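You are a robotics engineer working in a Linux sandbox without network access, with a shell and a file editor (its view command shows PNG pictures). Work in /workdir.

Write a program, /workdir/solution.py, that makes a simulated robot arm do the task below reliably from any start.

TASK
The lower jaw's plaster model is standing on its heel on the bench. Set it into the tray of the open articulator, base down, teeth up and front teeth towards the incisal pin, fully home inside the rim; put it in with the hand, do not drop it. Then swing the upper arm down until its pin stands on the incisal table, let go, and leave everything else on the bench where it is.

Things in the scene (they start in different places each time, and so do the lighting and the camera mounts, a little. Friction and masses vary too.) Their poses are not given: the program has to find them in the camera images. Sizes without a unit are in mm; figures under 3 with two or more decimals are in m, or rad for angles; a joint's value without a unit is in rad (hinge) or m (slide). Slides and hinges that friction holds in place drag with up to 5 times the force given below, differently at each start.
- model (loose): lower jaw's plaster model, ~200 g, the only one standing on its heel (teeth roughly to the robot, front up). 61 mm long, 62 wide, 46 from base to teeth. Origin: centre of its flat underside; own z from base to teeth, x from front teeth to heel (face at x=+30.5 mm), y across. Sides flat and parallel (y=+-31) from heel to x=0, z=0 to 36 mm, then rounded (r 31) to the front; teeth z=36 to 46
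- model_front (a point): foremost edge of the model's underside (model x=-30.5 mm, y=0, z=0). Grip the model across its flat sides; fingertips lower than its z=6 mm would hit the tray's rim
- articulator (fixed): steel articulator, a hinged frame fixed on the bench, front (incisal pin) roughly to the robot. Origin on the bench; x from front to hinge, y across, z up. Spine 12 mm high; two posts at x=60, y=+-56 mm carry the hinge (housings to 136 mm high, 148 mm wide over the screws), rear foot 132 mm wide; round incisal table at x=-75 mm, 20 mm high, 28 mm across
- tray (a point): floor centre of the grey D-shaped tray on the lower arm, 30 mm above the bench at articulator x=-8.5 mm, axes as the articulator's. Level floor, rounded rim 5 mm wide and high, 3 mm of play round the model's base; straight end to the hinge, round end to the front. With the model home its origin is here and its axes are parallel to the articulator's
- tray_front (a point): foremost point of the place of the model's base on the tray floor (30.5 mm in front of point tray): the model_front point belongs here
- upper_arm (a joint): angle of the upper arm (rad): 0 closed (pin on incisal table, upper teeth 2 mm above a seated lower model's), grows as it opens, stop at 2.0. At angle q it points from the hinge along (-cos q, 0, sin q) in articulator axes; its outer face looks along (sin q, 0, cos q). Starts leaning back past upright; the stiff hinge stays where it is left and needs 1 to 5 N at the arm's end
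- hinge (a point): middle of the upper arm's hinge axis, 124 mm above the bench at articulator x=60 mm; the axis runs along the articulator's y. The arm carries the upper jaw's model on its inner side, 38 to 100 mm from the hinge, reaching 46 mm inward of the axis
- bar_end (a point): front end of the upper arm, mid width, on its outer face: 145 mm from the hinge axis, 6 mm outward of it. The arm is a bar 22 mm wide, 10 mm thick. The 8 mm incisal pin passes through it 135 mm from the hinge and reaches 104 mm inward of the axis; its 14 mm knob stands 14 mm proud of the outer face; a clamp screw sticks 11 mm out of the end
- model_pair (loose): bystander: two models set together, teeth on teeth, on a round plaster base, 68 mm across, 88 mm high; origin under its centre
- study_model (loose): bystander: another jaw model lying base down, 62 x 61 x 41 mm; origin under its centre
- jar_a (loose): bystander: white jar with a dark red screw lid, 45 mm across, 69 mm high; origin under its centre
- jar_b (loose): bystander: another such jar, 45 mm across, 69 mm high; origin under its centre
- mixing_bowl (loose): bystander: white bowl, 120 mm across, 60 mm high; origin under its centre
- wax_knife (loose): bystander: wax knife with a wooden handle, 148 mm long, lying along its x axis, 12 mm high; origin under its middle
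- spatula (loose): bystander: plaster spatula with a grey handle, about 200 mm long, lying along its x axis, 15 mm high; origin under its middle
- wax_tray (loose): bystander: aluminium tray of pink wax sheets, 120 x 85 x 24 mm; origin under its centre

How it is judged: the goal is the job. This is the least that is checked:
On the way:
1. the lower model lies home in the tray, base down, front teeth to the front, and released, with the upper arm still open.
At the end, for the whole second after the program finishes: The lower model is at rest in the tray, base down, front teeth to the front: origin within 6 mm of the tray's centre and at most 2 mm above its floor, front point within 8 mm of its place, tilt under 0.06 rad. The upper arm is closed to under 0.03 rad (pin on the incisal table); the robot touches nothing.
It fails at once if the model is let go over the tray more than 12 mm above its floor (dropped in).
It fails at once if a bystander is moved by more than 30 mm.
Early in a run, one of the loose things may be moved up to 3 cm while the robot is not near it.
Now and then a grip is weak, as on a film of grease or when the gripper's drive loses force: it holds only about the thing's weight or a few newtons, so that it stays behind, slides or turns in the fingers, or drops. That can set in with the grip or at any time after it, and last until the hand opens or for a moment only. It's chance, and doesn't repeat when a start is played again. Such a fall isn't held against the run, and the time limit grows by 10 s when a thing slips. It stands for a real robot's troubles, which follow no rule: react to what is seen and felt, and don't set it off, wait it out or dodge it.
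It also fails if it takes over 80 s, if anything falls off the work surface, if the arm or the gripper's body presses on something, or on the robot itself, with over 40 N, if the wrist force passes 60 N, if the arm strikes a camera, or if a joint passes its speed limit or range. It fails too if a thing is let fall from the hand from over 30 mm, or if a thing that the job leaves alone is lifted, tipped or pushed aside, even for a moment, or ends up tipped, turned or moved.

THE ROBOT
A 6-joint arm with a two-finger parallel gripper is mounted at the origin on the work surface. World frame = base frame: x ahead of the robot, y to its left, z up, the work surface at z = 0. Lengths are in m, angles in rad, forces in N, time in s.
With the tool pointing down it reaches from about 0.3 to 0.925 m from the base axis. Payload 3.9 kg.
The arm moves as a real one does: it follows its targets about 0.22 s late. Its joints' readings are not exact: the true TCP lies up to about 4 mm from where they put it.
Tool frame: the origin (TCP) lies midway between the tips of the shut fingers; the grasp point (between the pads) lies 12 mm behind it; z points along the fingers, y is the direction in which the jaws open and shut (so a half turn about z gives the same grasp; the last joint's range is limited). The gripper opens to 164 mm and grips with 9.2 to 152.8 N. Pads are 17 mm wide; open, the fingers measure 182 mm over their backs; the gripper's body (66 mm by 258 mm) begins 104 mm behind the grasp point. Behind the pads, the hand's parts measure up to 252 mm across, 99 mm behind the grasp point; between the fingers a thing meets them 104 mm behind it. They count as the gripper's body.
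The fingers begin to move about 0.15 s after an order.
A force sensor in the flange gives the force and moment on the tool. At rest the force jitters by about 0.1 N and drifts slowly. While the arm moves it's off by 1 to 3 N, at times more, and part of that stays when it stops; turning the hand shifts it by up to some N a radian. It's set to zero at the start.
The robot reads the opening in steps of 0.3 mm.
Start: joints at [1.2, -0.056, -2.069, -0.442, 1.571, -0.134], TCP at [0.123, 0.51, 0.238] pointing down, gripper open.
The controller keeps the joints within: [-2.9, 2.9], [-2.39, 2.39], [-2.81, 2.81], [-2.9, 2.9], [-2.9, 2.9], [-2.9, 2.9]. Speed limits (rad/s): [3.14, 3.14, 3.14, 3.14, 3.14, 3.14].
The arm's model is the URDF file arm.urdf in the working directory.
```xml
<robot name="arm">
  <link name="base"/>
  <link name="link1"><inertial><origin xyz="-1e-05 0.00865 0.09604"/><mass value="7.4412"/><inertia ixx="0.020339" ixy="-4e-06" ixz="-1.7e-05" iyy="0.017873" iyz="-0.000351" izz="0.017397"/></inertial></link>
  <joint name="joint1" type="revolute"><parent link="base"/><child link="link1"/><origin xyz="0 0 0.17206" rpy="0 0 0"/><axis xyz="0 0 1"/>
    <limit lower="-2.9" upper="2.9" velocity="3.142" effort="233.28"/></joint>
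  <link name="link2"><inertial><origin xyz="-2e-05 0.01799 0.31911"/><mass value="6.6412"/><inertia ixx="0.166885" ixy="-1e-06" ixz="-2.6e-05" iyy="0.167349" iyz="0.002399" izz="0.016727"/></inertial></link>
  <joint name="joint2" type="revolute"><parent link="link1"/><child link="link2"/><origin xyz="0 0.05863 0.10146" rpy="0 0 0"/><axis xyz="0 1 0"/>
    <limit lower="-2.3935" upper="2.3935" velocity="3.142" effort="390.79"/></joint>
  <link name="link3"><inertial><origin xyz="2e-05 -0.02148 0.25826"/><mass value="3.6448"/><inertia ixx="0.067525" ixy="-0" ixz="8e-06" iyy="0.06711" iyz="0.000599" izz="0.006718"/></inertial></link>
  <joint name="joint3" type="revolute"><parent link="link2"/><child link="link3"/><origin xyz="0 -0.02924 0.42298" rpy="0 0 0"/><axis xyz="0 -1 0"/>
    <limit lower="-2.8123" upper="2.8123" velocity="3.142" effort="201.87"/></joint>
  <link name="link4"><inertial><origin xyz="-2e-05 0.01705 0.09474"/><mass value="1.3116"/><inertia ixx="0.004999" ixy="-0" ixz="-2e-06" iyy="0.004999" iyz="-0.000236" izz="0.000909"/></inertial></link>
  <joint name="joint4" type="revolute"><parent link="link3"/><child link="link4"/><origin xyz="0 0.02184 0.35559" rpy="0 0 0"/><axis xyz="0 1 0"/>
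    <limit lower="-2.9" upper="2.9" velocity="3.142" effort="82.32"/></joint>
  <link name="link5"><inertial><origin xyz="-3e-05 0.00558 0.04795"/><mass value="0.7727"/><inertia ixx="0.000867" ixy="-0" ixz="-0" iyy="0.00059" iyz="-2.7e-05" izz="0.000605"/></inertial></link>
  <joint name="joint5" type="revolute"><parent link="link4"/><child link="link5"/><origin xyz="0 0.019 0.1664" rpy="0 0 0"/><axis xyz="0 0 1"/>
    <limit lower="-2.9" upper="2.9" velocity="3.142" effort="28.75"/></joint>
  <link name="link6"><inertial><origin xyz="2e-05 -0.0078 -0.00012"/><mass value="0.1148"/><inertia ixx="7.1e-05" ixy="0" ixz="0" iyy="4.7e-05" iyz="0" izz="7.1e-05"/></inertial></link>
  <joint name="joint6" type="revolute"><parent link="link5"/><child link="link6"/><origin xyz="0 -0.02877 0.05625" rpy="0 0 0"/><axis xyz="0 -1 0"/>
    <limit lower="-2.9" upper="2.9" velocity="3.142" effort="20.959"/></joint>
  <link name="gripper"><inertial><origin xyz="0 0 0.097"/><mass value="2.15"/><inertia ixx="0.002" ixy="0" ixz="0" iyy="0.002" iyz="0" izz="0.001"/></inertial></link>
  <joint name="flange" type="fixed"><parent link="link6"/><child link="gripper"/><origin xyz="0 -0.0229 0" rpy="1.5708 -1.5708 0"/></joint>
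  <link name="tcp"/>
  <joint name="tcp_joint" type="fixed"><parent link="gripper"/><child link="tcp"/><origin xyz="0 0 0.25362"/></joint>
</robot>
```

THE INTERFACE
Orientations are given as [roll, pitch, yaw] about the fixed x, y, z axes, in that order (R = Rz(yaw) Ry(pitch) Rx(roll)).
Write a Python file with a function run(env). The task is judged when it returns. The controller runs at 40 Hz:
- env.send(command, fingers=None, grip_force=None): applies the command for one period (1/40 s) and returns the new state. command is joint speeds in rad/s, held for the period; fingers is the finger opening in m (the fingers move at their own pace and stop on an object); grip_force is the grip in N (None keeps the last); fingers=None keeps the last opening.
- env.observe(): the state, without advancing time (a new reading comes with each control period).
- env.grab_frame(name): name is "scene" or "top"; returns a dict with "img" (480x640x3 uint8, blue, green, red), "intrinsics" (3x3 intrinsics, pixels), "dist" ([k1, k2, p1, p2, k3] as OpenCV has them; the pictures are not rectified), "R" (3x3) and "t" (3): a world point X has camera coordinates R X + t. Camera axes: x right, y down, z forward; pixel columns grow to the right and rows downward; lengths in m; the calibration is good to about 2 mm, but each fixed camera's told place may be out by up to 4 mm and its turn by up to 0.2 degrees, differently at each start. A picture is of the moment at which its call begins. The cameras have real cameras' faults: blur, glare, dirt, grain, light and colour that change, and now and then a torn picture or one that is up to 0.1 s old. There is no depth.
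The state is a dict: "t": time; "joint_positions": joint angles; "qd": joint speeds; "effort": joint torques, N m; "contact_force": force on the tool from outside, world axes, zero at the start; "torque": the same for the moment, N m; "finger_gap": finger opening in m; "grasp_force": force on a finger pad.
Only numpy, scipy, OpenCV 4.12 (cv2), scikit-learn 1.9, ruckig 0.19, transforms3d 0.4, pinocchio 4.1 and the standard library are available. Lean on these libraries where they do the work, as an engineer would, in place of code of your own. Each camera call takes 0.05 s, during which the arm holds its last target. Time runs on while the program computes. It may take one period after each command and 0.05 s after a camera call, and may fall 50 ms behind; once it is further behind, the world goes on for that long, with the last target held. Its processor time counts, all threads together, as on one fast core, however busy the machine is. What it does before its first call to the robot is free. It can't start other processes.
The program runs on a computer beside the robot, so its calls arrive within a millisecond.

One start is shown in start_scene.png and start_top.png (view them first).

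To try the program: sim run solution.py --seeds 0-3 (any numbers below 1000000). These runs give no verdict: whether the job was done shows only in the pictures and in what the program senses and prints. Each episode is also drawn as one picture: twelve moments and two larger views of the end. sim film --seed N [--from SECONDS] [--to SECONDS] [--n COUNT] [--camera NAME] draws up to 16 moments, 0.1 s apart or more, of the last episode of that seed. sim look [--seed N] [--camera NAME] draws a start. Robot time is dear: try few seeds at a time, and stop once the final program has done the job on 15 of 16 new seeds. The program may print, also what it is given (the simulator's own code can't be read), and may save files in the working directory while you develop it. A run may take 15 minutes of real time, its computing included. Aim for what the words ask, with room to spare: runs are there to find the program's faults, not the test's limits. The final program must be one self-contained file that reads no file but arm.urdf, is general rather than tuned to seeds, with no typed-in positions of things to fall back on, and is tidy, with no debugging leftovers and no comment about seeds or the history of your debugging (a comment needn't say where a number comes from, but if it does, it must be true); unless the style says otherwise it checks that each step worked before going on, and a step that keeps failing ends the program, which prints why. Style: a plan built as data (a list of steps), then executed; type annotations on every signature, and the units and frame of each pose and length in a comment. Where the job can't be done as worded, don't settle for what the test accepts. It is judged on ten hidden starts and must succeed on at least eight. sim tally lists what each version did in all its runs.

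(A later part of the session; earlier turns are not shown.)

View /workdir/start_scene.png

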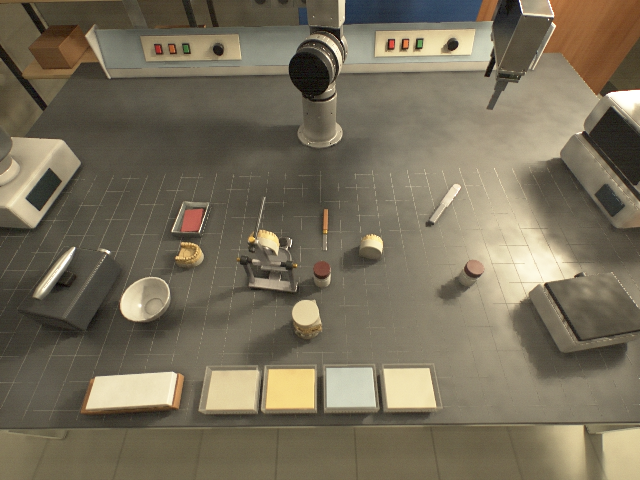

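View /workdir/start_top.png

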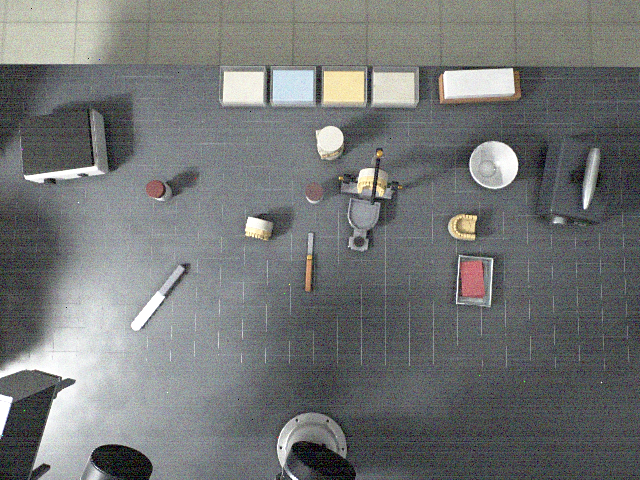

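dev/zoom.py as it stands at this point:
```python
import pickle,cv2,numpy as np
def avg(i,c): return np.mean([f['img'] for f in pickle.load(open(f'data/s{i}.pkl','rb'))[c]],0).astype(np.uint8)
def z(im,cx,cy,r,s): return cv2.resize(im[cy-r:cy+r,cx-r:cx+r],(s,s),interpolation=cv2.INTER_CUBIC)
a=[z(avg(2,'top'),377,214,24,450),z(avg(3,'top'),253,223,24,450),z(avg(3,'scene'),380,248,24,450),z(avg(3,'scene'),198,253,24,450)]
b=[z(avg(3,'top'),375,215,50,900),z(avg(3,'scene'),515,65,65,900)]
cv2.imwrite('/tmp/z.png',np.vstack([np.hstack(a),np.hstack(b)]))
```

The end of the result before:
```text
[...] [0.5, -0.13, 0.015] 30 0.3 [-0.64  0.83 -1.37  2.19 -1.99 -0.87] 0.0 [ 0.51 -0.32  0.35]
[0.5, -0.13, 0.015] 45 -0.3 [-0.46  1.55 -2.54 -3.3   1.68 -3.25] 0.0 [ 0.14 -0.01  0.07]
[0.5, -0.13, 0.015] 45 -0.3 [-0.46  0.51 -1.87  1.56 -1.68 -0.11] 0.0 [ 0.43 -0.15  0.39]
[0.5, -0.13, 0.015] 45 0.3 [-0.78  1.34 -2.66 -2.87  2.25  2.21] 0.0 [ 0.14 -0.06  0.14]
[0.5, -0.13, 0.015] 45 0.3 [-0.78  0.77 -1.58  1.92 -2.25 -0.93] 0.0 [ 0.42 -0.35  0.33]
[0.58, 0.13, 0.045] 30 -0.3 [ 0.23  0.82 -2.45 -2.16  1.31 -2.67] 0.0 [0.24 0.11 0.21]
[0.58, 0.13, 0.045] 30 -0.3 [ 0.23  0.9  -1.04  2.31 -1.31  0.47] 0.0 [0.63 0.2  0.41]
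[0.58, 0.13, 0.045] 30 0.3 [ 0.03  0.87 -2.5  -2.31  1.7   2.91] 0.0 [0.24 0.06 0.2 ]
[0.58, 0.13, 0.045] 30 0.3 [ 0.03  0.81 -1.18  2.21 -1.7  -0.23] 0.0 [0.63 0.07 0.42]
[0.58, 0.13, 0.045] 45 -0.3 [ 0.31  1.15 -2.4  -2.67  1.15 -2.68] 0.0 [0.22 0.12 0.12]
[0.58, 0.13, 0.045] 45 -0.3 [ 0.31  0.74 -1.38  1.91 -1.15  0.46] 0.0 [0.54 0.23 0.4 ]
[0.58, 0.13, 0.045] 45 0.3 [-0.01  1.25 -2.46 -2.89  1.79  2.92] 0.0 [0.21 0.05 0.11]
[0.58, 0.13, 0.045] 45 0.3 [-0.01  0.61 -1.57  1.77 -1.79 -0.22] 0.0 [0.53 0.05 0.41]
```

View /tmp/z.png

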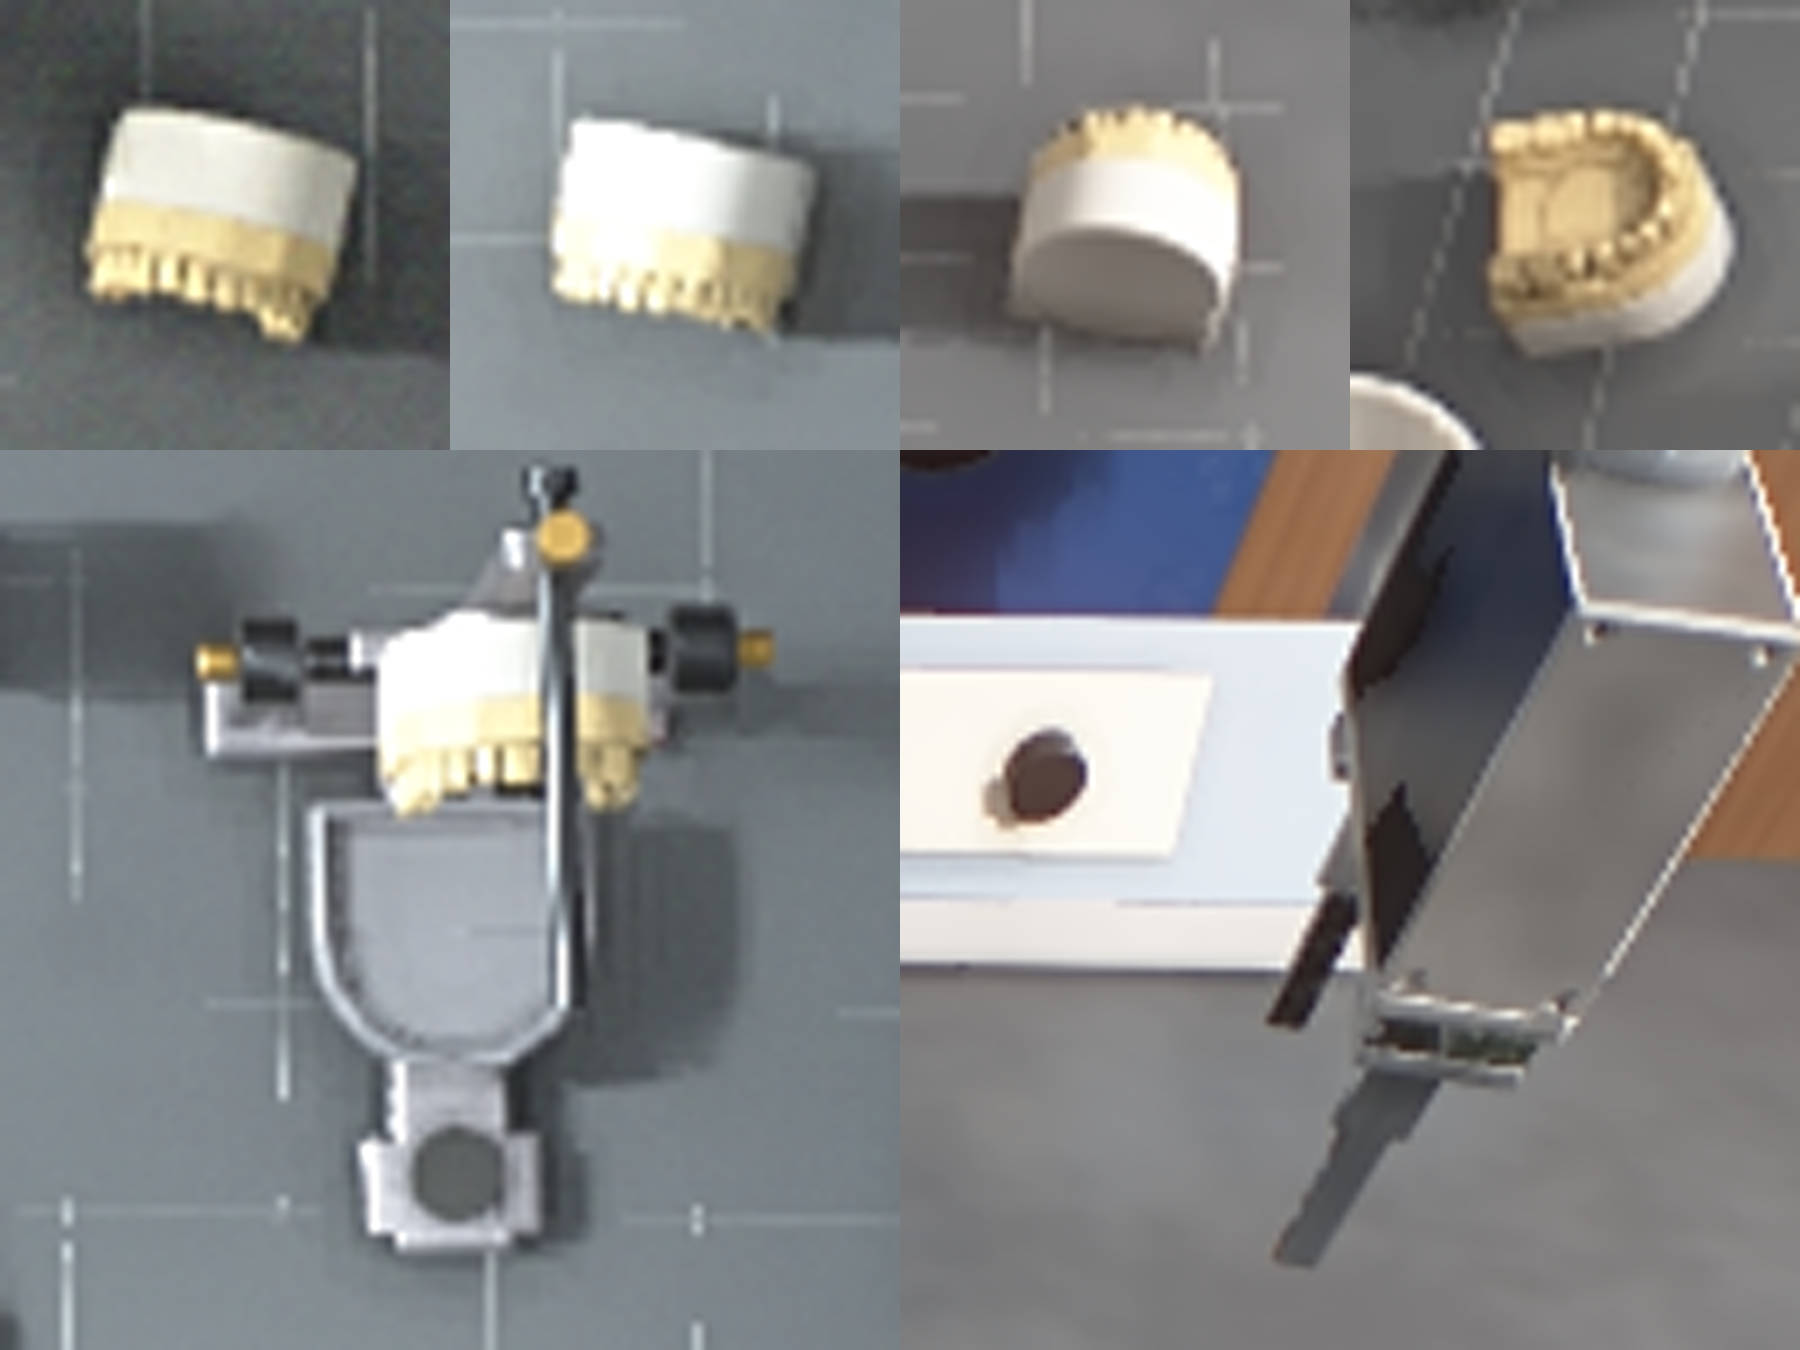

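```bash
cd /workdir; cat > dev/p_head.py <<'E'
"""Seat a lower jaw's plaster model in an articulator's tray, then close the articulator.

Lengths are in m, angles in rad, forces in N and times in s. A pose is a 4x4 matrix; it is in the world
(robot base) frame unless its comment says otherwise.
"""
from __future__ import annotations

import itertools
from dataclasses import dataclass, field
from typing import Any, Callable, Iterable, Iterator, Sequence

import cv2
import numpy as np
import pinocchio as pin
import ruckig
from scipy import ndimage, optimize
from scipy.spatial.transform import Rotation

cv2.setNumThreads(1)

Array = np.ndarray
EX, EY, EZ = np.eye(3)


class StepFailed(Exception):
    """A step's check showed that it did not work."""


def pose(position: Sequence[float] = (0, 0, 0), rotvec: Sequence[float] = (0, 0, 0)) -> Array:
    """Pose from a position (m) and a rotation vector (rad), both in the parent frame."""
    result = np.eye(4)
    result[:3, :3] = pin.exp3(np.array(rotvec, float))
    result[:3, 3] = position
    return result


def apply(frame: Array, points: Array) -> Array:
    """Points (m) given in `frame`, expressed in its parent frame."""
    return np.asarray(points) @ frame[:3, :3].T + frame[:3, 3]


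def heading(frame: Array) -> float:
    """Angle (rad) of a frame's x axis about its parent's z axis."""
    return float(np.arctan2(frame[1, 0], frame[0, 0]))


def box(low: Sequence[float], high: Sequence[float]) -> Array:
    """The eight corners of an axis-aligned box (m, in the frame of `low` and `high`)."""
    return np.array(list(itertools.product(*zip(low, high))))

E
cat > dev/p_geom.py <<'E'

# ---------------------------------------------------------------- shapes

# The model (m, model frame).
MODEL_WIDTH = 0.062
MODEL_CENTRE = np.array([0.003, 0.0, 0.020])
WHITE_TOP, GUM_TOP, TEETH_TOP = 0.024, 0.036, 0.045

# The articulator (m, articulator frame).
TRAY = np.array([-0.0085, 0.0, 0.030])
HINGE = np.array([0.060, 0.0, 0.124])
HINGE_SCREWS = HINGE + np.outer([-0.070, 0.070], EY)
INCISAL_TABLE = np.array([-0.075, 0.0, 0.020])
RIM_HEIGHT = 0.005
TRAY_PLAY = 0.003

# The upper arm (m, bar frame: origin at the hinge, x from the bar's end to the hinge, z outward).
CLAMP_SCREW = np.array([-0.152, 0.0, 0.001])


def bar_frame(angle: float) -> Array:
    """Bar frame in the articulator frame, with the upper arm open by `angle` (rad)."""
    return pose(HINGE, angle * EY)


def outline(height: float, inset: float = 0.0) -> Array:
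    """The model's D-shaped outline at a height, from heel corner to heel corner (m, model frame)."""
    radius = MODEL_WIDTH / 2 - inset
    angles = np.linspace(np.pi / 2, 3 * np.pi / 2, 13)
    arc = np.c_[0.0005 + radius * np.cos(angles), radius * np.sin(angles)]
    flat = np.vstack([[0.0305, radius], arc, [0.0305, -radius]])
    return np.c_[flat, np.full(len(flat), height)]


def teeth() -> list[Array]:
    """The row of teeth as convex pieces (m, model frame)."""
    rings = np.stack([outline(z, inset) for z in (GUM_TOP, TEETH_TOP) for inset in (0.002, 0.011)], axis=1)
    cuts = [0, 1, 4, 7, 10, 13, 14]
    return [rings[a:b + 1].reshape(-1, 3) for a, b in zip(cuts, cuts[1:])]


BACKGROUND, WHITE, YELLOW, UNDERSIDE, HEEL = range(5)
WHITE_PART = np.vstack([outline(0.0), outline(WHITE_TOP)])
GUM_PART = np.vstack([outline(WHITE_TOP), outline(GUM_TOP)])
HEEL_FACE = WHITE_PART[WHITE_PART[:, 0] > 0.03]
TEETH_PARTS = teeth()
MODEL_POINTS = np.vstack([WHITE_PART, GUM_PART, *TEETH_PARTS])

# Ways the model can rest, as the model-frame direction that points down.
RESTS = {"heel": EX, "base": -EZ, "teeth": EZ, "left side": EY, "right side": -EY}


def resting(rest: str, place: Sequence[float], yaw: float) -> Array:
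    """Pose of the model resting on the bench with its centre over `place` (world x, y), turned by `yaw`."""
    tip = Rotation.align_vectors([-EZ], [RESTS[rest]])[0].as_rotvec() if rest != "teeth" else np.pi * EX
    result = pose(rotvec=yaw * EZ) @ pose(rotvec=tip)
    result[:2, 3] = np.asarray(place)[:2] - apply(result, MODEL_CENTRE)[:2]
    result[2, 3] = -apply(result, MODEL_POINTS)[:, 2].min()
    return result

E
cat > dev/p_see.py <<'E'

# ---------------------------------------------------------------- seeing

CAMERAS = ("top", "scene")
SEARCH_AREA = ((0.33, 0.85), (-0.48, 0.48))  # world x and y (m): the bench in front of the robot
PATCH = 56  # side (pixels) of the picture patch in which the model is fitted
OVERSAMPLE = 3


class View:
    """A fixed camera's picture, averaged over a few frames, and its calibration."""

    def __init__(self, frames: list[dict[str, Any]], shift: Array) -> None:
        """`shift` (pixels) corrects the told calibration."""
        told = frames[0]
        stack = np.array([frame["img"] for frame in frames])
        self.image = np.mean(stack, axis=0, dtype=np.float32)
        self.matrix, self.dist = np.array(told["intrinsics"], float), np.array(told["dist"], float)
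        self.matrix[:2, 2] += shift
        self.rvec, self.tvec = cv2.Rodrigues(np.array(told["R"], float))[0], np.array(told["t"], float)
        self.position = -np.array(told["R"]).T @ self.tvec  # m, world
        coarse = cv2.resize(self.image, None, fx=1 / 8, fy=1 / 8, interpolation=cv2.INTER_AREA)
        bench = cv2.resize(cv2.medianBlur(coarse.astype(np.uint8), 13).astype(np.float32), self.image.shape[1::-1])
        blue, green, red = cv2.split(self.image / (bench + 1))
        self.light = (blue + green + red) / 3  # 1 on the bench
        self.yellow = (np.minimum(red, 1.15 * green) - blue) / (self.light + 0.3)  # 0 on grey things

    def project(self, points: Array) -> Array:
        """Pixels (column, row) of world points (m)."""
        flat = np.ascontiguousarray(points, float).reshape(-1, 3)
        pixels = cv2.projectPoints(flat, self.rvec, self.tvec, self.matrix, self.dist)[0]
        return pixels.reshape(*np.shape(points)[:-1], 2)

    def unproject(self, pixels: Array, height: float) -> Array:
        """World points (m) at a height above the bench that show at `pixels`."""
        flat = cv2.undistortPoints(np.array(pixels, float).reshape(-1, 1, 2), self.matrix, self.dist)[:, 0]
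        rays = np.c_[flat, np.ones(len(flat))] @ cv2.Rodrigues(self.rvec)[0]
        return self.position + rays * ((height - self.position[2]) / rays[:, 2:])


def sample(image: Array, pixels: Array) -> Array:
    """Interpolated values of a one-channel picture at pixels (column, row)."""
    return ndimage.map_coordinates(image, [pixels[..., 1], pixels[..., 0]], order=1, mode="nearest")


def spots(image: Array, size: float) -> Array:
    """Response to bright spots of about `size` pixels' radius."""
    return cv2.GaussianBlur(image, (0, 0), size / 1.6) - cv2.GaussianBlur(image, (0, 0), size * 1.4)


def peaks(response: Array, floor: float) -> Array:
    """Local maxima above `floor`, strongest first, as (column, row, value) to a fraction of a pixel."""
    inner = response[1:-1, 1:-1]
    rows, columns = np.add(np.nonzero((inner > floor) & (inner == cv2.dilate(inner, np.ones((5, 5))))), 1)
    top = response[rows, columns]

    def vertex(before: Array, after: Array) -> Array:
        return 0.5 * (before - after) / np.minimum(before + after - 2 * top, -1e-9)

    found = np.c_[columns + vertex(response[rows, columns - 1], response[rows, columns + 1]),
                  rows + vertex(response[rows - 1, columns], response[rows + 1, columns]), top]
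    return found[np.argsort(-top)]


def in_search_area(points: Array) -> Array:
    """Which of the world points (m) lie over the searched part of the bench."""
    low, high = np.transpose(SEARCH_AREA)
    return np.all((points[:, :2] > low) & (points[:, :2] < high), axis=1)


def brass_spots(view: View) -> Array:
    """Small yellow spots on the bench, as (column, row, strength), the strongest having strength 1."""
    found = peaks(spots(view.yellow, 2.0), 0.003)
    found = found[in_search_area(view.unproject(found[:, :2], HINGE[2]))][:150]
    return found / [1, 1, found[0, 2]]


def nearest(found: Array, pixels: Array) -> tuple[Array, Array]:
    """For each pixel the best match among `found` spots (column, row), and the match's quality, 0 to 1."""
    distance = np.linalg.norm(pixels[..., None, :] - found[:, :2], axis=-1)
    quality = np.sqrt(found[:, 2]) * np.exp(-0.5 * (distance / 3.0) ** 2)
    return found[quality.argmax(-1), :2], quality.max(-1)


def find_articulator(views: dict[str, View]) -> tuple[Array, dict[str, Array]]:
    """The articulator's pose, from its two brass hinge screws and its dark incisal table.

    Also gives the shift (pixels) of each camera's picture that makes the cameras agree on that pose.
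    """
    brass = {name: brass_spots(view) for name, view in views.items()}
    top = views["top"]
    dark = peaks(spots(-np.log(top.light + 0.05), 5.0), 0.003)
    dark = dark[in_search_area(top.unproject(dark[:, :2], INCISAL_TABLE[2]))]
    dark[:, 2] /= dark[0, 2]

    def matches(frame: Array) -> list[tuple[str, Array, Array, Array]]:
        wanted = [(name, HINGE_SCREWS, brass[name]) for name in views] + [("top", INCISAL_TABLE[None], dark)]
        return [(name, points, *nearest(found, views[name].project(apply(frame, points))))
                for name, points, found in wanted]

    guesses = []
    for name, view in views.items():
        screws = view.unproject(brass[name][:50, :2], HINGE[2])
        spans = screws[None] - screws[:, None]
        lengths = np.linalg.norm(spans, axis=-1)
        paired = (abs(lengths - np.ptp(HINGE_SCREWS[:, 1])) < 0.008) & (spans[..., 1] > 0.6 * lengths)
        for right, left in zip(*np.nonzero(paired)):
            yaw = np.arctan2(-spans[right, left, 0], spans[right, left, 1])
            guesses.append(pose((screws[right] + screws[left]) / 2, yaw * EZ) @ pose(-HINGE))
    scores = [sum(quality.sum() for *_, quality in matches(guess)) for guess in guesses]
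    if not guesses or max(scores) < 1.8:
        raise StepFailed("the articulator is not to be seen")
    guess = guesses[int(np.argmax(scores))]
    seen = [(name, points[quality > 0.08], pixels[quality > 0.08])
            for name, points, pixels, quality in matches(guess) if quality.max() > 0.08]

    def unpack(values: Array) -> tuple[Array, dict[str, Array]]:
        return pose([*values[:2], 0], values[2] * EZ), dict(zip(views, values[3:].reshape(-1, 2)))

    def misfit(values: Array) -> Array:
        frame, shifts = unpack(values)
        errors = [views[name].project(apply(frame, points)) + shifts[name] - pixels for name, points, pixels in seen]
        return np.concatenate([*(error.ravel() / 0.4 for error in errors), values[3:] / 1.5])

    start = np.r_[guess[:2, 3], heading(guess), np.zeros(2 * len(views))]
    return unpack(optimize.least_squares(misfit, start, loss="soft_l1", x_scale="jac").x)


def find_arm_angle(views: dict[str, View], articulator: Array) -> float:
    """The upper arm's angle (rad), from the brass clamp screw at its end."""
    angles = np.arange(-0.05, 2.08, 0.005)
    track = np.array([apply(articulator @ bar_frame(angle), CLAMP_SCREW) for angle in angles])
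    votes = np.zeros(len(angles))
    for view in views.values():
        response = spots(view.yellow, 2.5)
        screws = sample(response, view.project(apply(articulator, HINGE_SCREWS))).max()
        votes += np.sqrt(np.maximum(sample(response, view.project(track)), 0) / max(screws, 1e-3))
    return float(angles[votes.argmax()])


def fill(canvas: Array, pixels: Array, value: int) -> None:
    """Paint the convex hull of some pixels."""
    cv2.fillConvexPoly(canvas, cv2.convexHull(np.round(pixels * 16).astype(np.int32)), value, cv2.LINE_8, 4)


def draw_model(view: View, model: Array, corner: Array) -> Array:
    """How much of each pixel each surface of the model covers, in the patch with that upper left pixel."""
    eye = apply(np.linalg.inv(model), view.position)
    parts = [(WHITE_PART, WHITE)]
    if eye[2] < 0:
        parts.append((WHITE_PART[WHITE_PART[:, 2] == 0], UNDERSIDE))
    if eye[0] > HEEL_FACE[0, 0]:
        parts.append((HEEL_FACE, HEEL))
    gum = [(part, YELLOW) for part in (GUM_PART, *TEETH_PARTS)]
    parts = parts + gum if eye[2] > WHITE_TOP else gum + parts
    pixels = view.project(apply(model, np.vstack([points for points, _ in parts])))
    pixels = (pixels - corner + 0.5) * OVERSAMPLE - 0.5
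    canvas = np.zeros((PATCH * OVERSAMPLE,) * 2, np.uint8)
    for hull, (_, surface) in zip(np.split(pixels, np.cumsum([len(points) for points, _ in parts])), parts):
        fill(canvas, hull, surface)
    layers = cv2.merge([cv2.compare(canvas, surface, cv2.CMP_EQ) for surface in (WHITE, YELLOW, UNDERSIDE, HEEL)])
    cover = cv2.resize(layers, (PATCH, PATCH), interpolation=cv2.INTER_AREA).astype(np.float32) / 255
    cover = cv2.GaussianBlur(cover, (5, 5), 0.6)
    return np.dstack([1 - cover.sum(-1), cover])


def patch_corner(view: View, model: Array) -> Array:
    """Upper left pixel of the patch centred on the model."""
    return np.round(view.project(apply(model, MODEL_CENTRE))).astype(int) - PATCH // 2


def crop(image: Array, corner: Array, size: int = PATCH) -> Array:
    """The square part of a picture with that upper left pixel; the border is repeated beyond the picture."""
    return cv2.getRectSubPix(image, (size, size), tuple((corner + (size - 1) / 2).tolist()))


def visible(view: View, corner: Array, covers: Sequence[Array]) -> Array:
    """Mask of the patch's pixels that none of the convex `covers` (corners, m, world) hides."""
    mask = np.ones((PATCH, PATCH), np.uint8)
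    for points in covers:
        fill(mask, view.project(points) - corner, 0)
    return cv2.erode(mask, np.ones((3, 3))).astype(np.float32)


def likeness(view: View, model: Array, reach: int = 0, covers: Sequence[Array] = ()) -> Array:
    """Correlation, -1 to 1, of the drawn model with the picture, for shifts of up to `reach` pixels each way."""
    corner = patch_corner(view, model)
    cover = draw_model(view, model, corner)
    mask = cv2.dilate((cover[..., BACKGROUND] < 0.5).astype(np.float32), np.ones((9, 9))) * visible(view, corner, covers)
    shades = [0, 1, 0.85, 0.65 - 0.35 * model[2, 2], 0.65 + 0.35 * model[2, 0]]
    total = 0
    for image, drawn in ((view.light, cover @ np.float32(shades)), (view.yellow, cover[..., YELLOW])):
        window = crop(image, corner - reach, PATCH + 2 * reach)
        score = cv2.matchTemplate(window, np.ascontiguousarray(drawn), cv2.TM_CCOEFF_NORMED, mask=mask)
        total = total + np.nan_to_num(score, posinf=0, neginf=0) / 2
    return total


def slide_to_fit(views: Iterable[View], model: Array, radius: float, covers: Sequence[Array] = ()) -> tuple[float, Array]:
    """The best likeness of the model moved level by up to `radius` (m) along world x and y, and that pose."""
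    steps = np.arange(-radius, radius + 1e-6, 0.002)
    moves = np.stack(np.meshgrid(steps, steps, [0.0]), -1).reshape(-1, 3)
    centre = apply(model, MODEL_CENTRE)
    scores = []
    for view in views:
        shifts = view.project(centre + moves) - view.project(centre)
        reach = int(abs(shifts).max()) + 1
        scores.append(sample(likeness(view, model, reach, covers), shifts + reach))
    score = np.mean(scores, axis=0)
    return float(score.max()), pose(moves[score.argmax()]) @ model


def refine(views: Iterable[View], model: Array, freedoms: Array, covers: Sequence[Array] = ()) -> Array:
    """The model's pose after fitting its drawn edges to the pictures.

    Each row of `freedoms` is a way it may move, at the size to be expected: a translation (m) and a rotation
    (rad) about its centre, in world axes. The surfaces' colours are taken from the picture, place by place.
    """
    centre = apply(model, MODEL_CENTRE)

    def moved(amounts: Array) -> Array:
        twist = amounts @ freedoms
        return pose(centre + twist[:3], twist[3:]) @ pose(-centre) @ model

    patches = [(view, corner, crop(view.image, corner), visible(view, corner, covers))
               for view in views for corner in [patch_corner(view, model)]]
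    probes = np.diag(0.0007 / np.linalg.norm(freedoms * [1, 1, 1, 0.025, 0.025, 0.025], axis=1))
    amounts = np.zeros(len(freedoms))
    for _ in range(10):
        rows, errors = [np.eye(len(amounts))], [-amounts]
        for view, corner, image, mask in patches:
            cover = draw_model(view, moved(amounts), corner)
            colours = []
            for pure in np.moveaxis(cover, -1, 0) ** 4 * mask + 1e-6:
                colours.append(cv2.GaussianBlur(image * pure[..., None], (0, 0), 2.5)
                               / cv2.GaussianBlur(pure, (0, 0), 2.5)[..., None])
            edge = (cover.max(-1) < 0.97) & (mask > 0)
            if edge.sum() < 30:
                continue
            colours = np.stack(colours, axis=2)[edge]
            error = image[edge] - np.einsum("ps,psc->pc", cover[edge], colours)
            slopes = [np.einsum("ps,psc->pc", (draw_model(view, moved(amounts + probe), corner)
                                               - draw_model(view, moved(amounts - probe), corner))[edge], colours)
                      / (2 * probe.max()) for probe in probes]
            size = np.linalg.norm(error, axis=1, keepdims=True)
            weight = 0.25 / np.hypot(np.median(size) + 1, size)
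            rows.append(np.stack([(slope * weight).ravel() for slope in slopes], axis=1))
            errors.append((error * weight).ravel())
        step = np.linalg.lstsq(np.vstack(rows), np.concatenate(errors), rcond=None)[0]
        amounts += 1.5 * step
        if np.all(abs(step) < 0.07 * probes.diagonal()):
            break
    return moved(amounts)


ON_BENCH = np.diag([0.01, 0.01, 0, 0, 0, 0.3])[[0, 1, 5]]  # freedoms of a model that rests on the bench


def yellow_places(views: dict[str, View]) -> Array:
    """World points (m) over the bench where either camera sees a yellow patch as large as a row of teeth."""
    places: list[Array] = []
    for view in views.values():
        found = peaks(spots(view.yellow, 7.0), 0.002)
        points = view.unproject(found[:, :2], 0.04)
        for point in points[in_search_area(points)][:6]:
            if all(np.linalg.norm(point - place) > 0.03 for place in places):
                places.append(point)
    return np.array(places)


def find_resting_model(views: dict[str, View], places: Iterable[Array], rests: Sequence[str],
                       yaws: Sequence[float]) -> tuple[float, Array]:
    """Likeness and pose of the best fitting model resting on the bench near one of `places` (m, world)."""
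    found = [slide_to_fit(views.values(), resting(rest, place, yaw), 0.036)
             for place in places for rest in rests for yaw in yaws]
    fitted = [refine(views.values(), model, ON_BENCH) for _, model in sorted(found, key=lambda hit: -hit[0])[:2]]
    return max(((mean_likeness(views.values(), model), model) for model in fitted), key=lambda hit: hit[0],
               default=(0.0, np.eye(4)))


def mean_likeness(views: Iterable[View], model: Array, covers: Sequence[Array] = ()) -> float:
    """Correlation, -1 to 1, of the model drawn at a pose with the pictures."""
    return float(np.mean([likeness(view, model, 0, covers) for view in views]))

E
cat > dev/tsee.py <<'E'
import pickle,time,sys
exec(''.join(open(f'dev/p_{n}.py').read() for n in ('head','geom','see')))
def overlay(v,T,s=6,extra=()):
    c=patch_corner(v,T); im=cv2.resize(crop(v.image,c),None,fx=s,fy=s,interpolation=cv2.INTER_CUBIC).clip(0,255).astype(np.uint8)
    lab=cv2.resize(draw_model(v,T,c),None,fx=s,fy=s,interpolation=cv2.INTER_CUBIC).argmax(-1).astype(np.uint8)
    im[(lab!=np.roll(lab,1,0))|(lab!=np.roll(lab,1,1))]=(0,0,255); return im
if __name__=='__main__':
  O=[]
  for i in range(12):
    d=pickle.load(open(f'data/s{i}.pkl','rb'))
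    t0=time.process_time()
    V={c:View(d[c][:4],np.zeros(2)) for c in CAMERAS}; t1=time.process_time()
    A,sh=find_articulator(V)
    V={c:View(d[c][:4],sh[c]) for c in CAMERAS}
    q=find_arm_angle(V,A); t2=time.process_time()
    P=yellow_places(V)
    s,M=find_resting_model(V,P,['heel'],np.pi+np.array([-.6,-.3,0,.3,.6])); t3=time.process_time()
    Ms=[refine([v],M,ON_BENCH) for v in V.values()]
    yw=lambda M:np.arctan2(-M[1,2],-M[0,2])
    print(i,A[:2,3].round(4),round(heading(A),3),{k:v.round(1) for k,v in sh.items()},round(q,2),len(P),'|',round(s,2),M[:2,3].round(4),round(yw(M),3),[((m-M)[:2,3]*1e3).round(1).tolist()+[round(float(yw(m)-yw(M)),3)] for m in Ms],np.diff([t0,t1,t2,t3]).round(2))
    O.append(np.hstack([overlay(v,M,5) for v in V.values()]))
  cv2.imwrite('/tmp/z.png',np.vstack([np.hstack(O[r*3:r*3+3]) for r in range(4)]))
E
OMP_NUM_THREADS=1 python3 dev/tsee.py
```

View /tmp/z.png

```text
0 [0.5837 0.1416] -0.236 {'top': array([-0.1, -0.4]), 'scene': array([-0.2, -0.1])} 1.81 8 | 0.8 [ 0.5963 -0.128 ] 0.085 [[-0.8, 0.5, 0.017], [1.0, -0.1, -0.0]] [0.07 0.13 0.81]
1 [ 0.5616 -0.1645] 0.224 {'top': array([-1.1,  0.5]), 'scene': array([-0.6,  1.6])} 1.6 8 | 0.86 [0.5756 0.1981] -0.038 [[-0.1, -1.0, -0.004], [-0.9, 0.5, 0.011]] [0.04 0.1  0.91]
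2 [0.5573 0.1453] -0.199 {'top': array([ 0.1, -1.1]), 'scene': array([ 0. , -0.9])} 1.74 6 | 0.87 [ 0.5804 -0.1417] -0.242 [[-0.3, 0.2, 0.006], [1.1, 0.3, 0.014]] [0.03 0.1  0.69]
3 [ 0.5462 -0.1663] 0.037 {'top': array([ 0.3, -0. ]), 'scene': array([0.3, 0.4])} 1.63 7 | 0.76 [0.5459 0.139 ] -0.174 [[-0.3, 0.7, 0.0], [0.9, -1.5, -0.025]] [0.03 0.09 0.78]
4 [0.6028 0.1616] -0.202 {'top': array([0.2, 0.2]), 'scene': array([-0.1,  0.5])} 1.72 8 | 0.8 [ 0.5785 -0.1694] -0.2 [[-0.3, 1.3, 0.019], [1.5, -2.7, 0.022]] [0.03 0.09 0.92]
5 [ 0.5431 -0.1708] -0.111 {'top': array([-1. ,  0.1]), 'scene': array([-0.7,  0.2])} 1.82 8 | 0.78 [0.5973 0.1849] -0.243 [[-0.1, -1.8, -0.012], [-0.9, 0.3, -0.009]] [0.03 0.11 1.07]
6 [0.5763 0.147 ] -0.056 {'top': array([-0. , -0.3]), 'scene': array([-0.2, -0.3])} 1.63 7 | 0.84 [ 0.6086 -0.1507] -0.09 [[-0.5, 0.3, 0.003], [1.1, -0.3, 0.021]] [0.02 0.1  0.88]
7 [ 0.5589 -0.1298] -0.138 {'top': array([ 0.5, -1.3]), 'scene': array([ 0.4, -1. ])} 1.7 8 | 0.75 [0.5831 0.1935] 0.142 [[-2.0, -0.4, 0.011], [0.3, 0.2, 0.002]] [0.04 0.14 1.18]
8 [0.5643 0.1995] 0.145 {'top': array([0.3, 0.5]), 'scene': array([-0.1,  0.8])} 1.7 8 | 0.83 [ 0.6018 -0.1699] -0.078 [[-0.2, 0.1, 0.007], [0.8, -0.4, -0.036]] [0.04 0.1  0.99]
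9 [ 0.5902 -0.1247] 0.135 {'top': array([-0.4, -1.1]), 'scene': array([-0.3, -1. ])} 1.69 9 | 0.73 [0.6008 0.1467] 0.22 [[0.7, -0.5, -0.024], [-0.8, 0.2, 0.016]] [0.04 0.17 1.48]
10 [0.6051 0.1395] -0.171 {'top': array([0.3, 0.4]), 'scene': array([0.1, 1. ])} 1.82 8 | 0.81 [ 0.5742 -0.1871] 0.142 [[-0.6, 1.2, 0.027], [0.3, -0.3, -0.002]] [0.04 0.14 0.87]
11 [0.5455 0.1576] -0.233 {'top': array([0.1, 0.2]), 'scene': array([-0.2,  0.6])} 1.73 8 | 0.82 [ 0.5476 -0.1289] -0.192 [[0.1, 0.5, 0.001], [-0.2, -1.2, 0.015]] [0.03 0.12 1.15]
```

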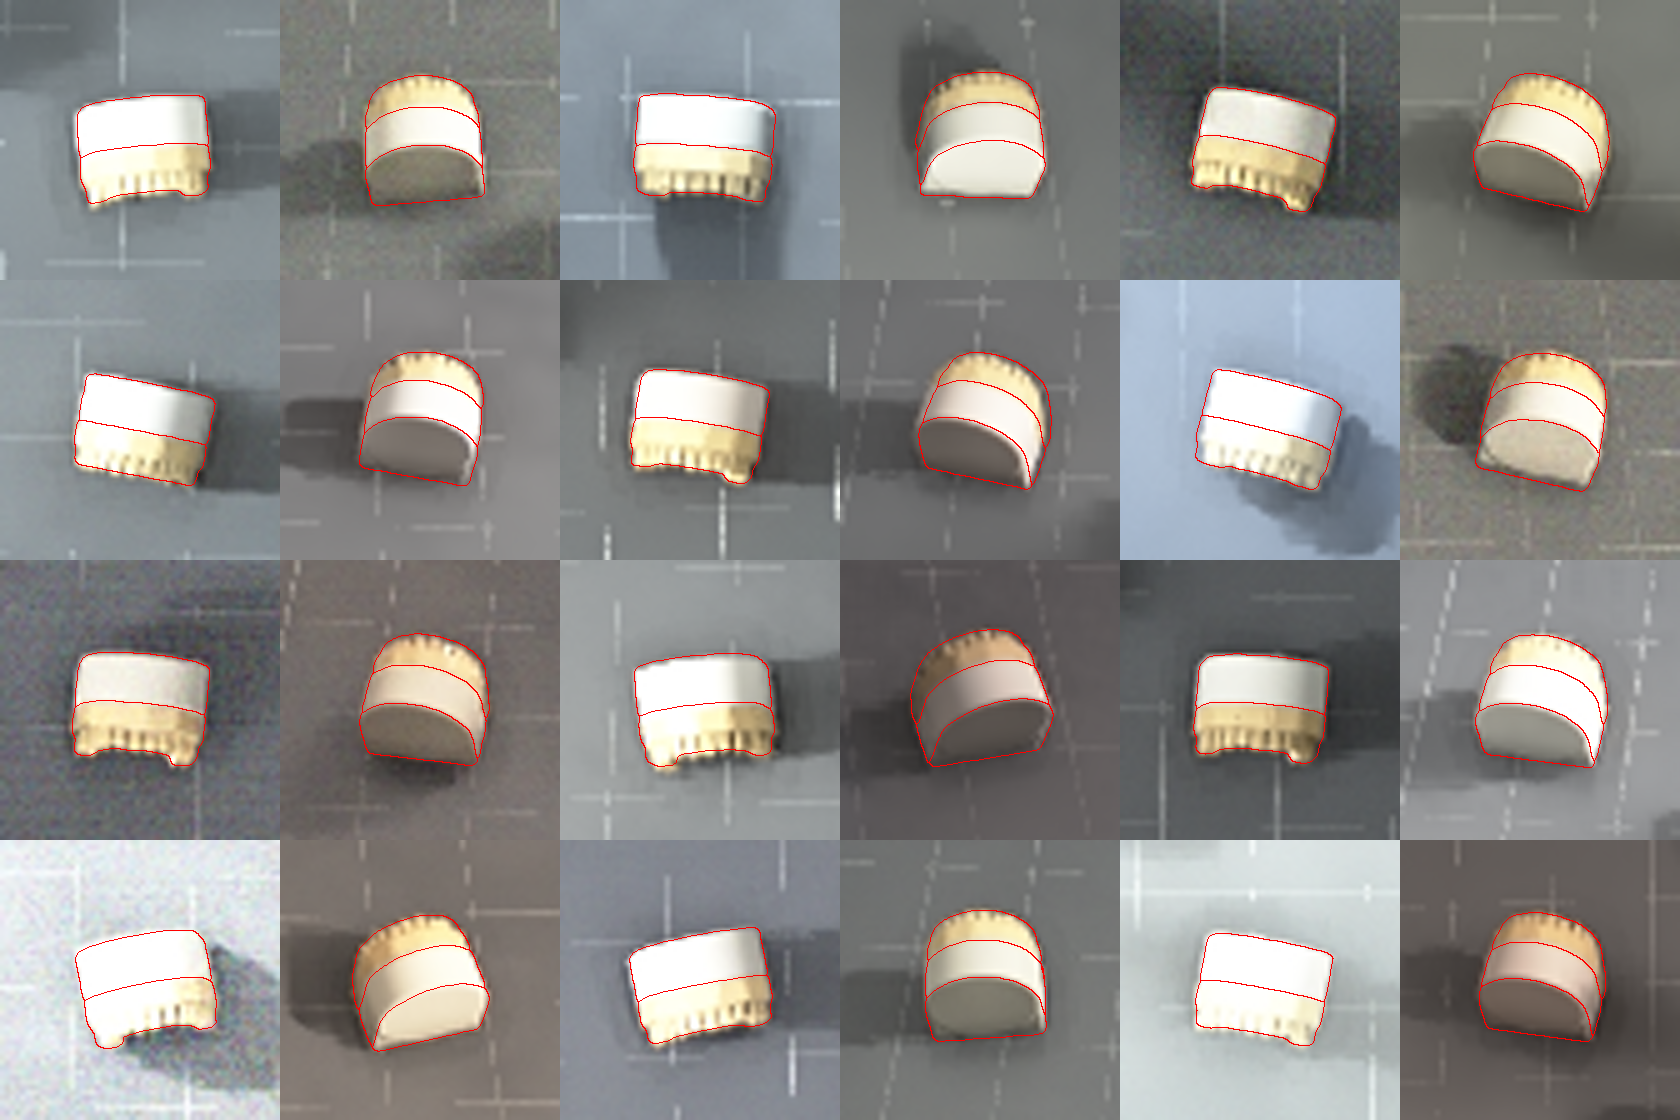

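```bash
cd /workdir; cat > dev/p_x.py <<'E'
PERIOD=0.025
class Kin:
    def __init__(s):
        s.m=pin.buildModelFromUrdf('arm.urdf');s.d=s.m.createData();s.f=s.m.getFrameId('tcp')
    def fk(s,q): pin.framesForwardKinematics(s.m,s.d,q); return s.d.oMf[s.f].homogeneous.copy()
    def ik(s,T,q):
        q=np.array(q,float)
        for i in range(60):
            C=s.fk(q);e=np.r_[T[:3,3]-C[:3,3],pin.log3(T[:3,:3]@C[:3,:3].T)]
            if abs(e).max()<1e-6: break
            J=pin.computeFrameJacobian(s.m,s.d,q,s.f,pin.LOCAL_WORLD_ALIGNED)
            d=J.T@np.linalg.solve(J@J.T+1e-5*np.eye(6),e); q+=d*min(1,.4/abs(d).max())
        q[5]=(q[5]+np.pi)%(2*np.pi)-np.pi
        return q
import pickle
def run(env):
    K=Kin(); L=[]; P={}
    S=env.observe(); q=S['joint_positions'].copy(); tag=''
    def tick(n,**k):
        nonlocal q,S
        S=env.send((n-q)/PERIOD,**k); q=n.copy()
        L.append((tag,S['t'],K.fk(q),K.fk(S['joint_positions']),S['contact_force'],S['torque'],S['finger_gap'],S['grasp_force'],q,S['joint_positions']))
    def wait(t,**k):
        for _ in range(round(t/PERIOD)): tick(q,**k)
    def prof(a,b,v,ac):
        n=len(a);i=ruckig.InputParameter(n);i.current_position=list(a);i.target_position=list(b);i.max_velocity=[v]*n;i.max_acceleration=[ac]*n;i.max_jerk=[ac*8]*n
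        i.synchronization=ruckig.Synchronization.Phase
        t=ruckig.Trajectory(n);ruckig.Ruckig(n).calculate(i,t)
        return [np.array(t.at_time(min(x,t.duration))[0]) for x in np.arange(PERIOD,t.duration+PERIOD,PERIOD)]
    def mj(g,v=1.8,a=3.5):
        for n in prof(q,g,v,a): tick(n)
    def ml(T,v=.15,a=.5):
        A=K.fk(q);d=np.linalg.norm((T-A)[:3,3])
        for s in prof([0],[d],v,a):
            C=T.copy();C[:3,3]=A[:3,3]+(T-A)[:3,3]*s[0]/d;tick(K.ik(C,q))
    def creep(d,dist,v,th):
        f0=np.mean([l[4] for l in L[-4:]],0);A=K.fk(q)
        for s in np.arange(0,dist,v*PERIOD):
            tick(K.ik(pose(d*s)@A,q))
            if -(S['contact_force']-f0)@d>th: print(tag,'hit',round(s,4),(S['contact_force']-f0).round(1));return
        print(tag,'none')
    def grab(n=3): return {c:[env.grab_frame(c) for _ in range(n)] for c in CAMERAS}
    d=grab();V={c:View(d[c],np.zeros(2)) for c in CAMERAS};A,sh=find_articulator(V);V={c:View(d[c],sh[c]) for c in CAMERAS}
    s,M=find_resting_model(V,yellow_places(V),['heel'],np.pi+np.array([-.3,0,.3]));P['start']=d
    print('t',env.observe()['t'])
    H=A@pose(TRAY);seed=np.array([0,.7,-1.5,1.8,-1.57,0])
    for fl in (0,np.pi):
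        G=pose([.010,0,.024],(np.pi/2+np.radians(30))*EY)@pose([0,0,.012],fl*EZ)
        a,b=K.ik(M@G,seed),K.ik(H@G,seed);print(a.round(2),b.round(2))
        if max(abs(a[5]),abs(b[5]))<2.85: break
    else: return
    pre=K.ik(M@G@pose([0,0,-.09]),a)
    tag='flip';wait(.05,fingers=.09)
    mj(np.array([pre[0],0.05,-1.4,pre[3]-.5,pre[4],pre[5]]));mj(pre);wait(.4);P['pre']=grab()
    tag='down';ml(M@G);wait(.3);tag='grip';wait(1.2,fingers=.04,grip_force=70)
    tag='lift';ml(pose([0,0,.05])@M@G);wait(.4);P['lift']=grab();P['lift_T']=K.fk(S['joint_positions'])
    sp=H.copy();sp[:3,3]=[M[0,3]-.03,M[1,3],.06]
    tag='roll';mj(K.ik(sp@G,b),2.2,4);wait(.5);P['show']=grab();P['show_T']=K.fk(S['joint_positions'])
    tag='carry';ml(pose([-.06,0,.03])@H@G,.25);ml(pose([0,0,.015])@H@G);wait(.5);P['hover']=grab();P['hover_T']=K.fk(S['joint_positions'])
    ml(pose([0,0,.009])@H@G);wait(.4)
    tag='land';creep(-EZ,.016,.005,4);wait(.6)
    tag='up';ml(pose([0,0,.0025])@K.fk(q));wait(.5);C=K.fk(q)
    for n,dd in (('y+',A[:3,1]),('y-',-A[:3,1]),('x+',A[:3,0]),('x-',-A[:3,0])):
        tag=n;creep(dd,.008,.005,4);wait(.5);tag='back';ml(C);wait(.5)
    tag='land2';creep(-EZ,.016,.005,3);wait(.3)
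    tag='open';wait(.8,fingers=.085);ml(K.fk(q)@pose([0,0,-.08]));wait(.3);P['left']=grab()
    tag='show fingers';wait(.1,fingers=0)
    mj(np.array([0,0.05,-1.4,1.5,-1.57,q[5]]))
    T=pose([.80,0,.52],np.radians(125)*EY);mj(K.ik(pose([.70,0,.50],np.radians(80)*EY)@pose(rotvec=EZ*np.pi/2),q));wait(.5);P['f1']=grab(1)
    mj(q*[1,1,1,1,1,0]);wait(.5);P['f2']=grab(1)
    pickle.dump(dict(L=L,P=P,A=A,M=M,G=G,sh=sh),open('/workdir/data/x1.pkl','wb'))
E
cat dev/p_head.py dev/p_geom.py dev/p_see.py dev/p_x.py > dev/x1.py; python3 - <<'E'
exec(open('dev/x1.py').read())
K=Kin();print(K.ik(pose([.70,0,.50],np.radians(80)*EY)@pose(rotvec=EZ*np.pi/2),[0,0.05,-1.4,1.5,-1.57,0]))
E
sim run dev/x1.py --seeds 2; ls pics
```

```text
[-1.76780963e-01 -1.00463385e-03 -1.65725929e+00  1.30809523e+00
 -1.74486380e+00  1.60180488e+00]
seed 2: stopped at 14.09 s: the force at the wrist passed 60 N (14.09 s, 0.24 s of it while the program computed)
  peaks (forces smoothed over 0.04 s; joint_speed as a share of its limit): {'wrist_N': 60.0, 'joint_speed': 0.7}
  printed:
    t 0.5417
    [-0.4   0.81 -1.29  2.1  -1.65  3.  ] [ 0.37  0.57 -1.76  1.41 -1.08  0.31]
    [-0.4   0.81 -1.29  2.1  -1.65 -0.14] [ 0.37  0.57 -1.76  1.41 -1.08 -2.83]
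seed 2 drawn, picture: /workdir/pics/film_13_2.png
1 run
film_13_2.png
look_1.png
```

View /workdir/pics/film_13_2.png

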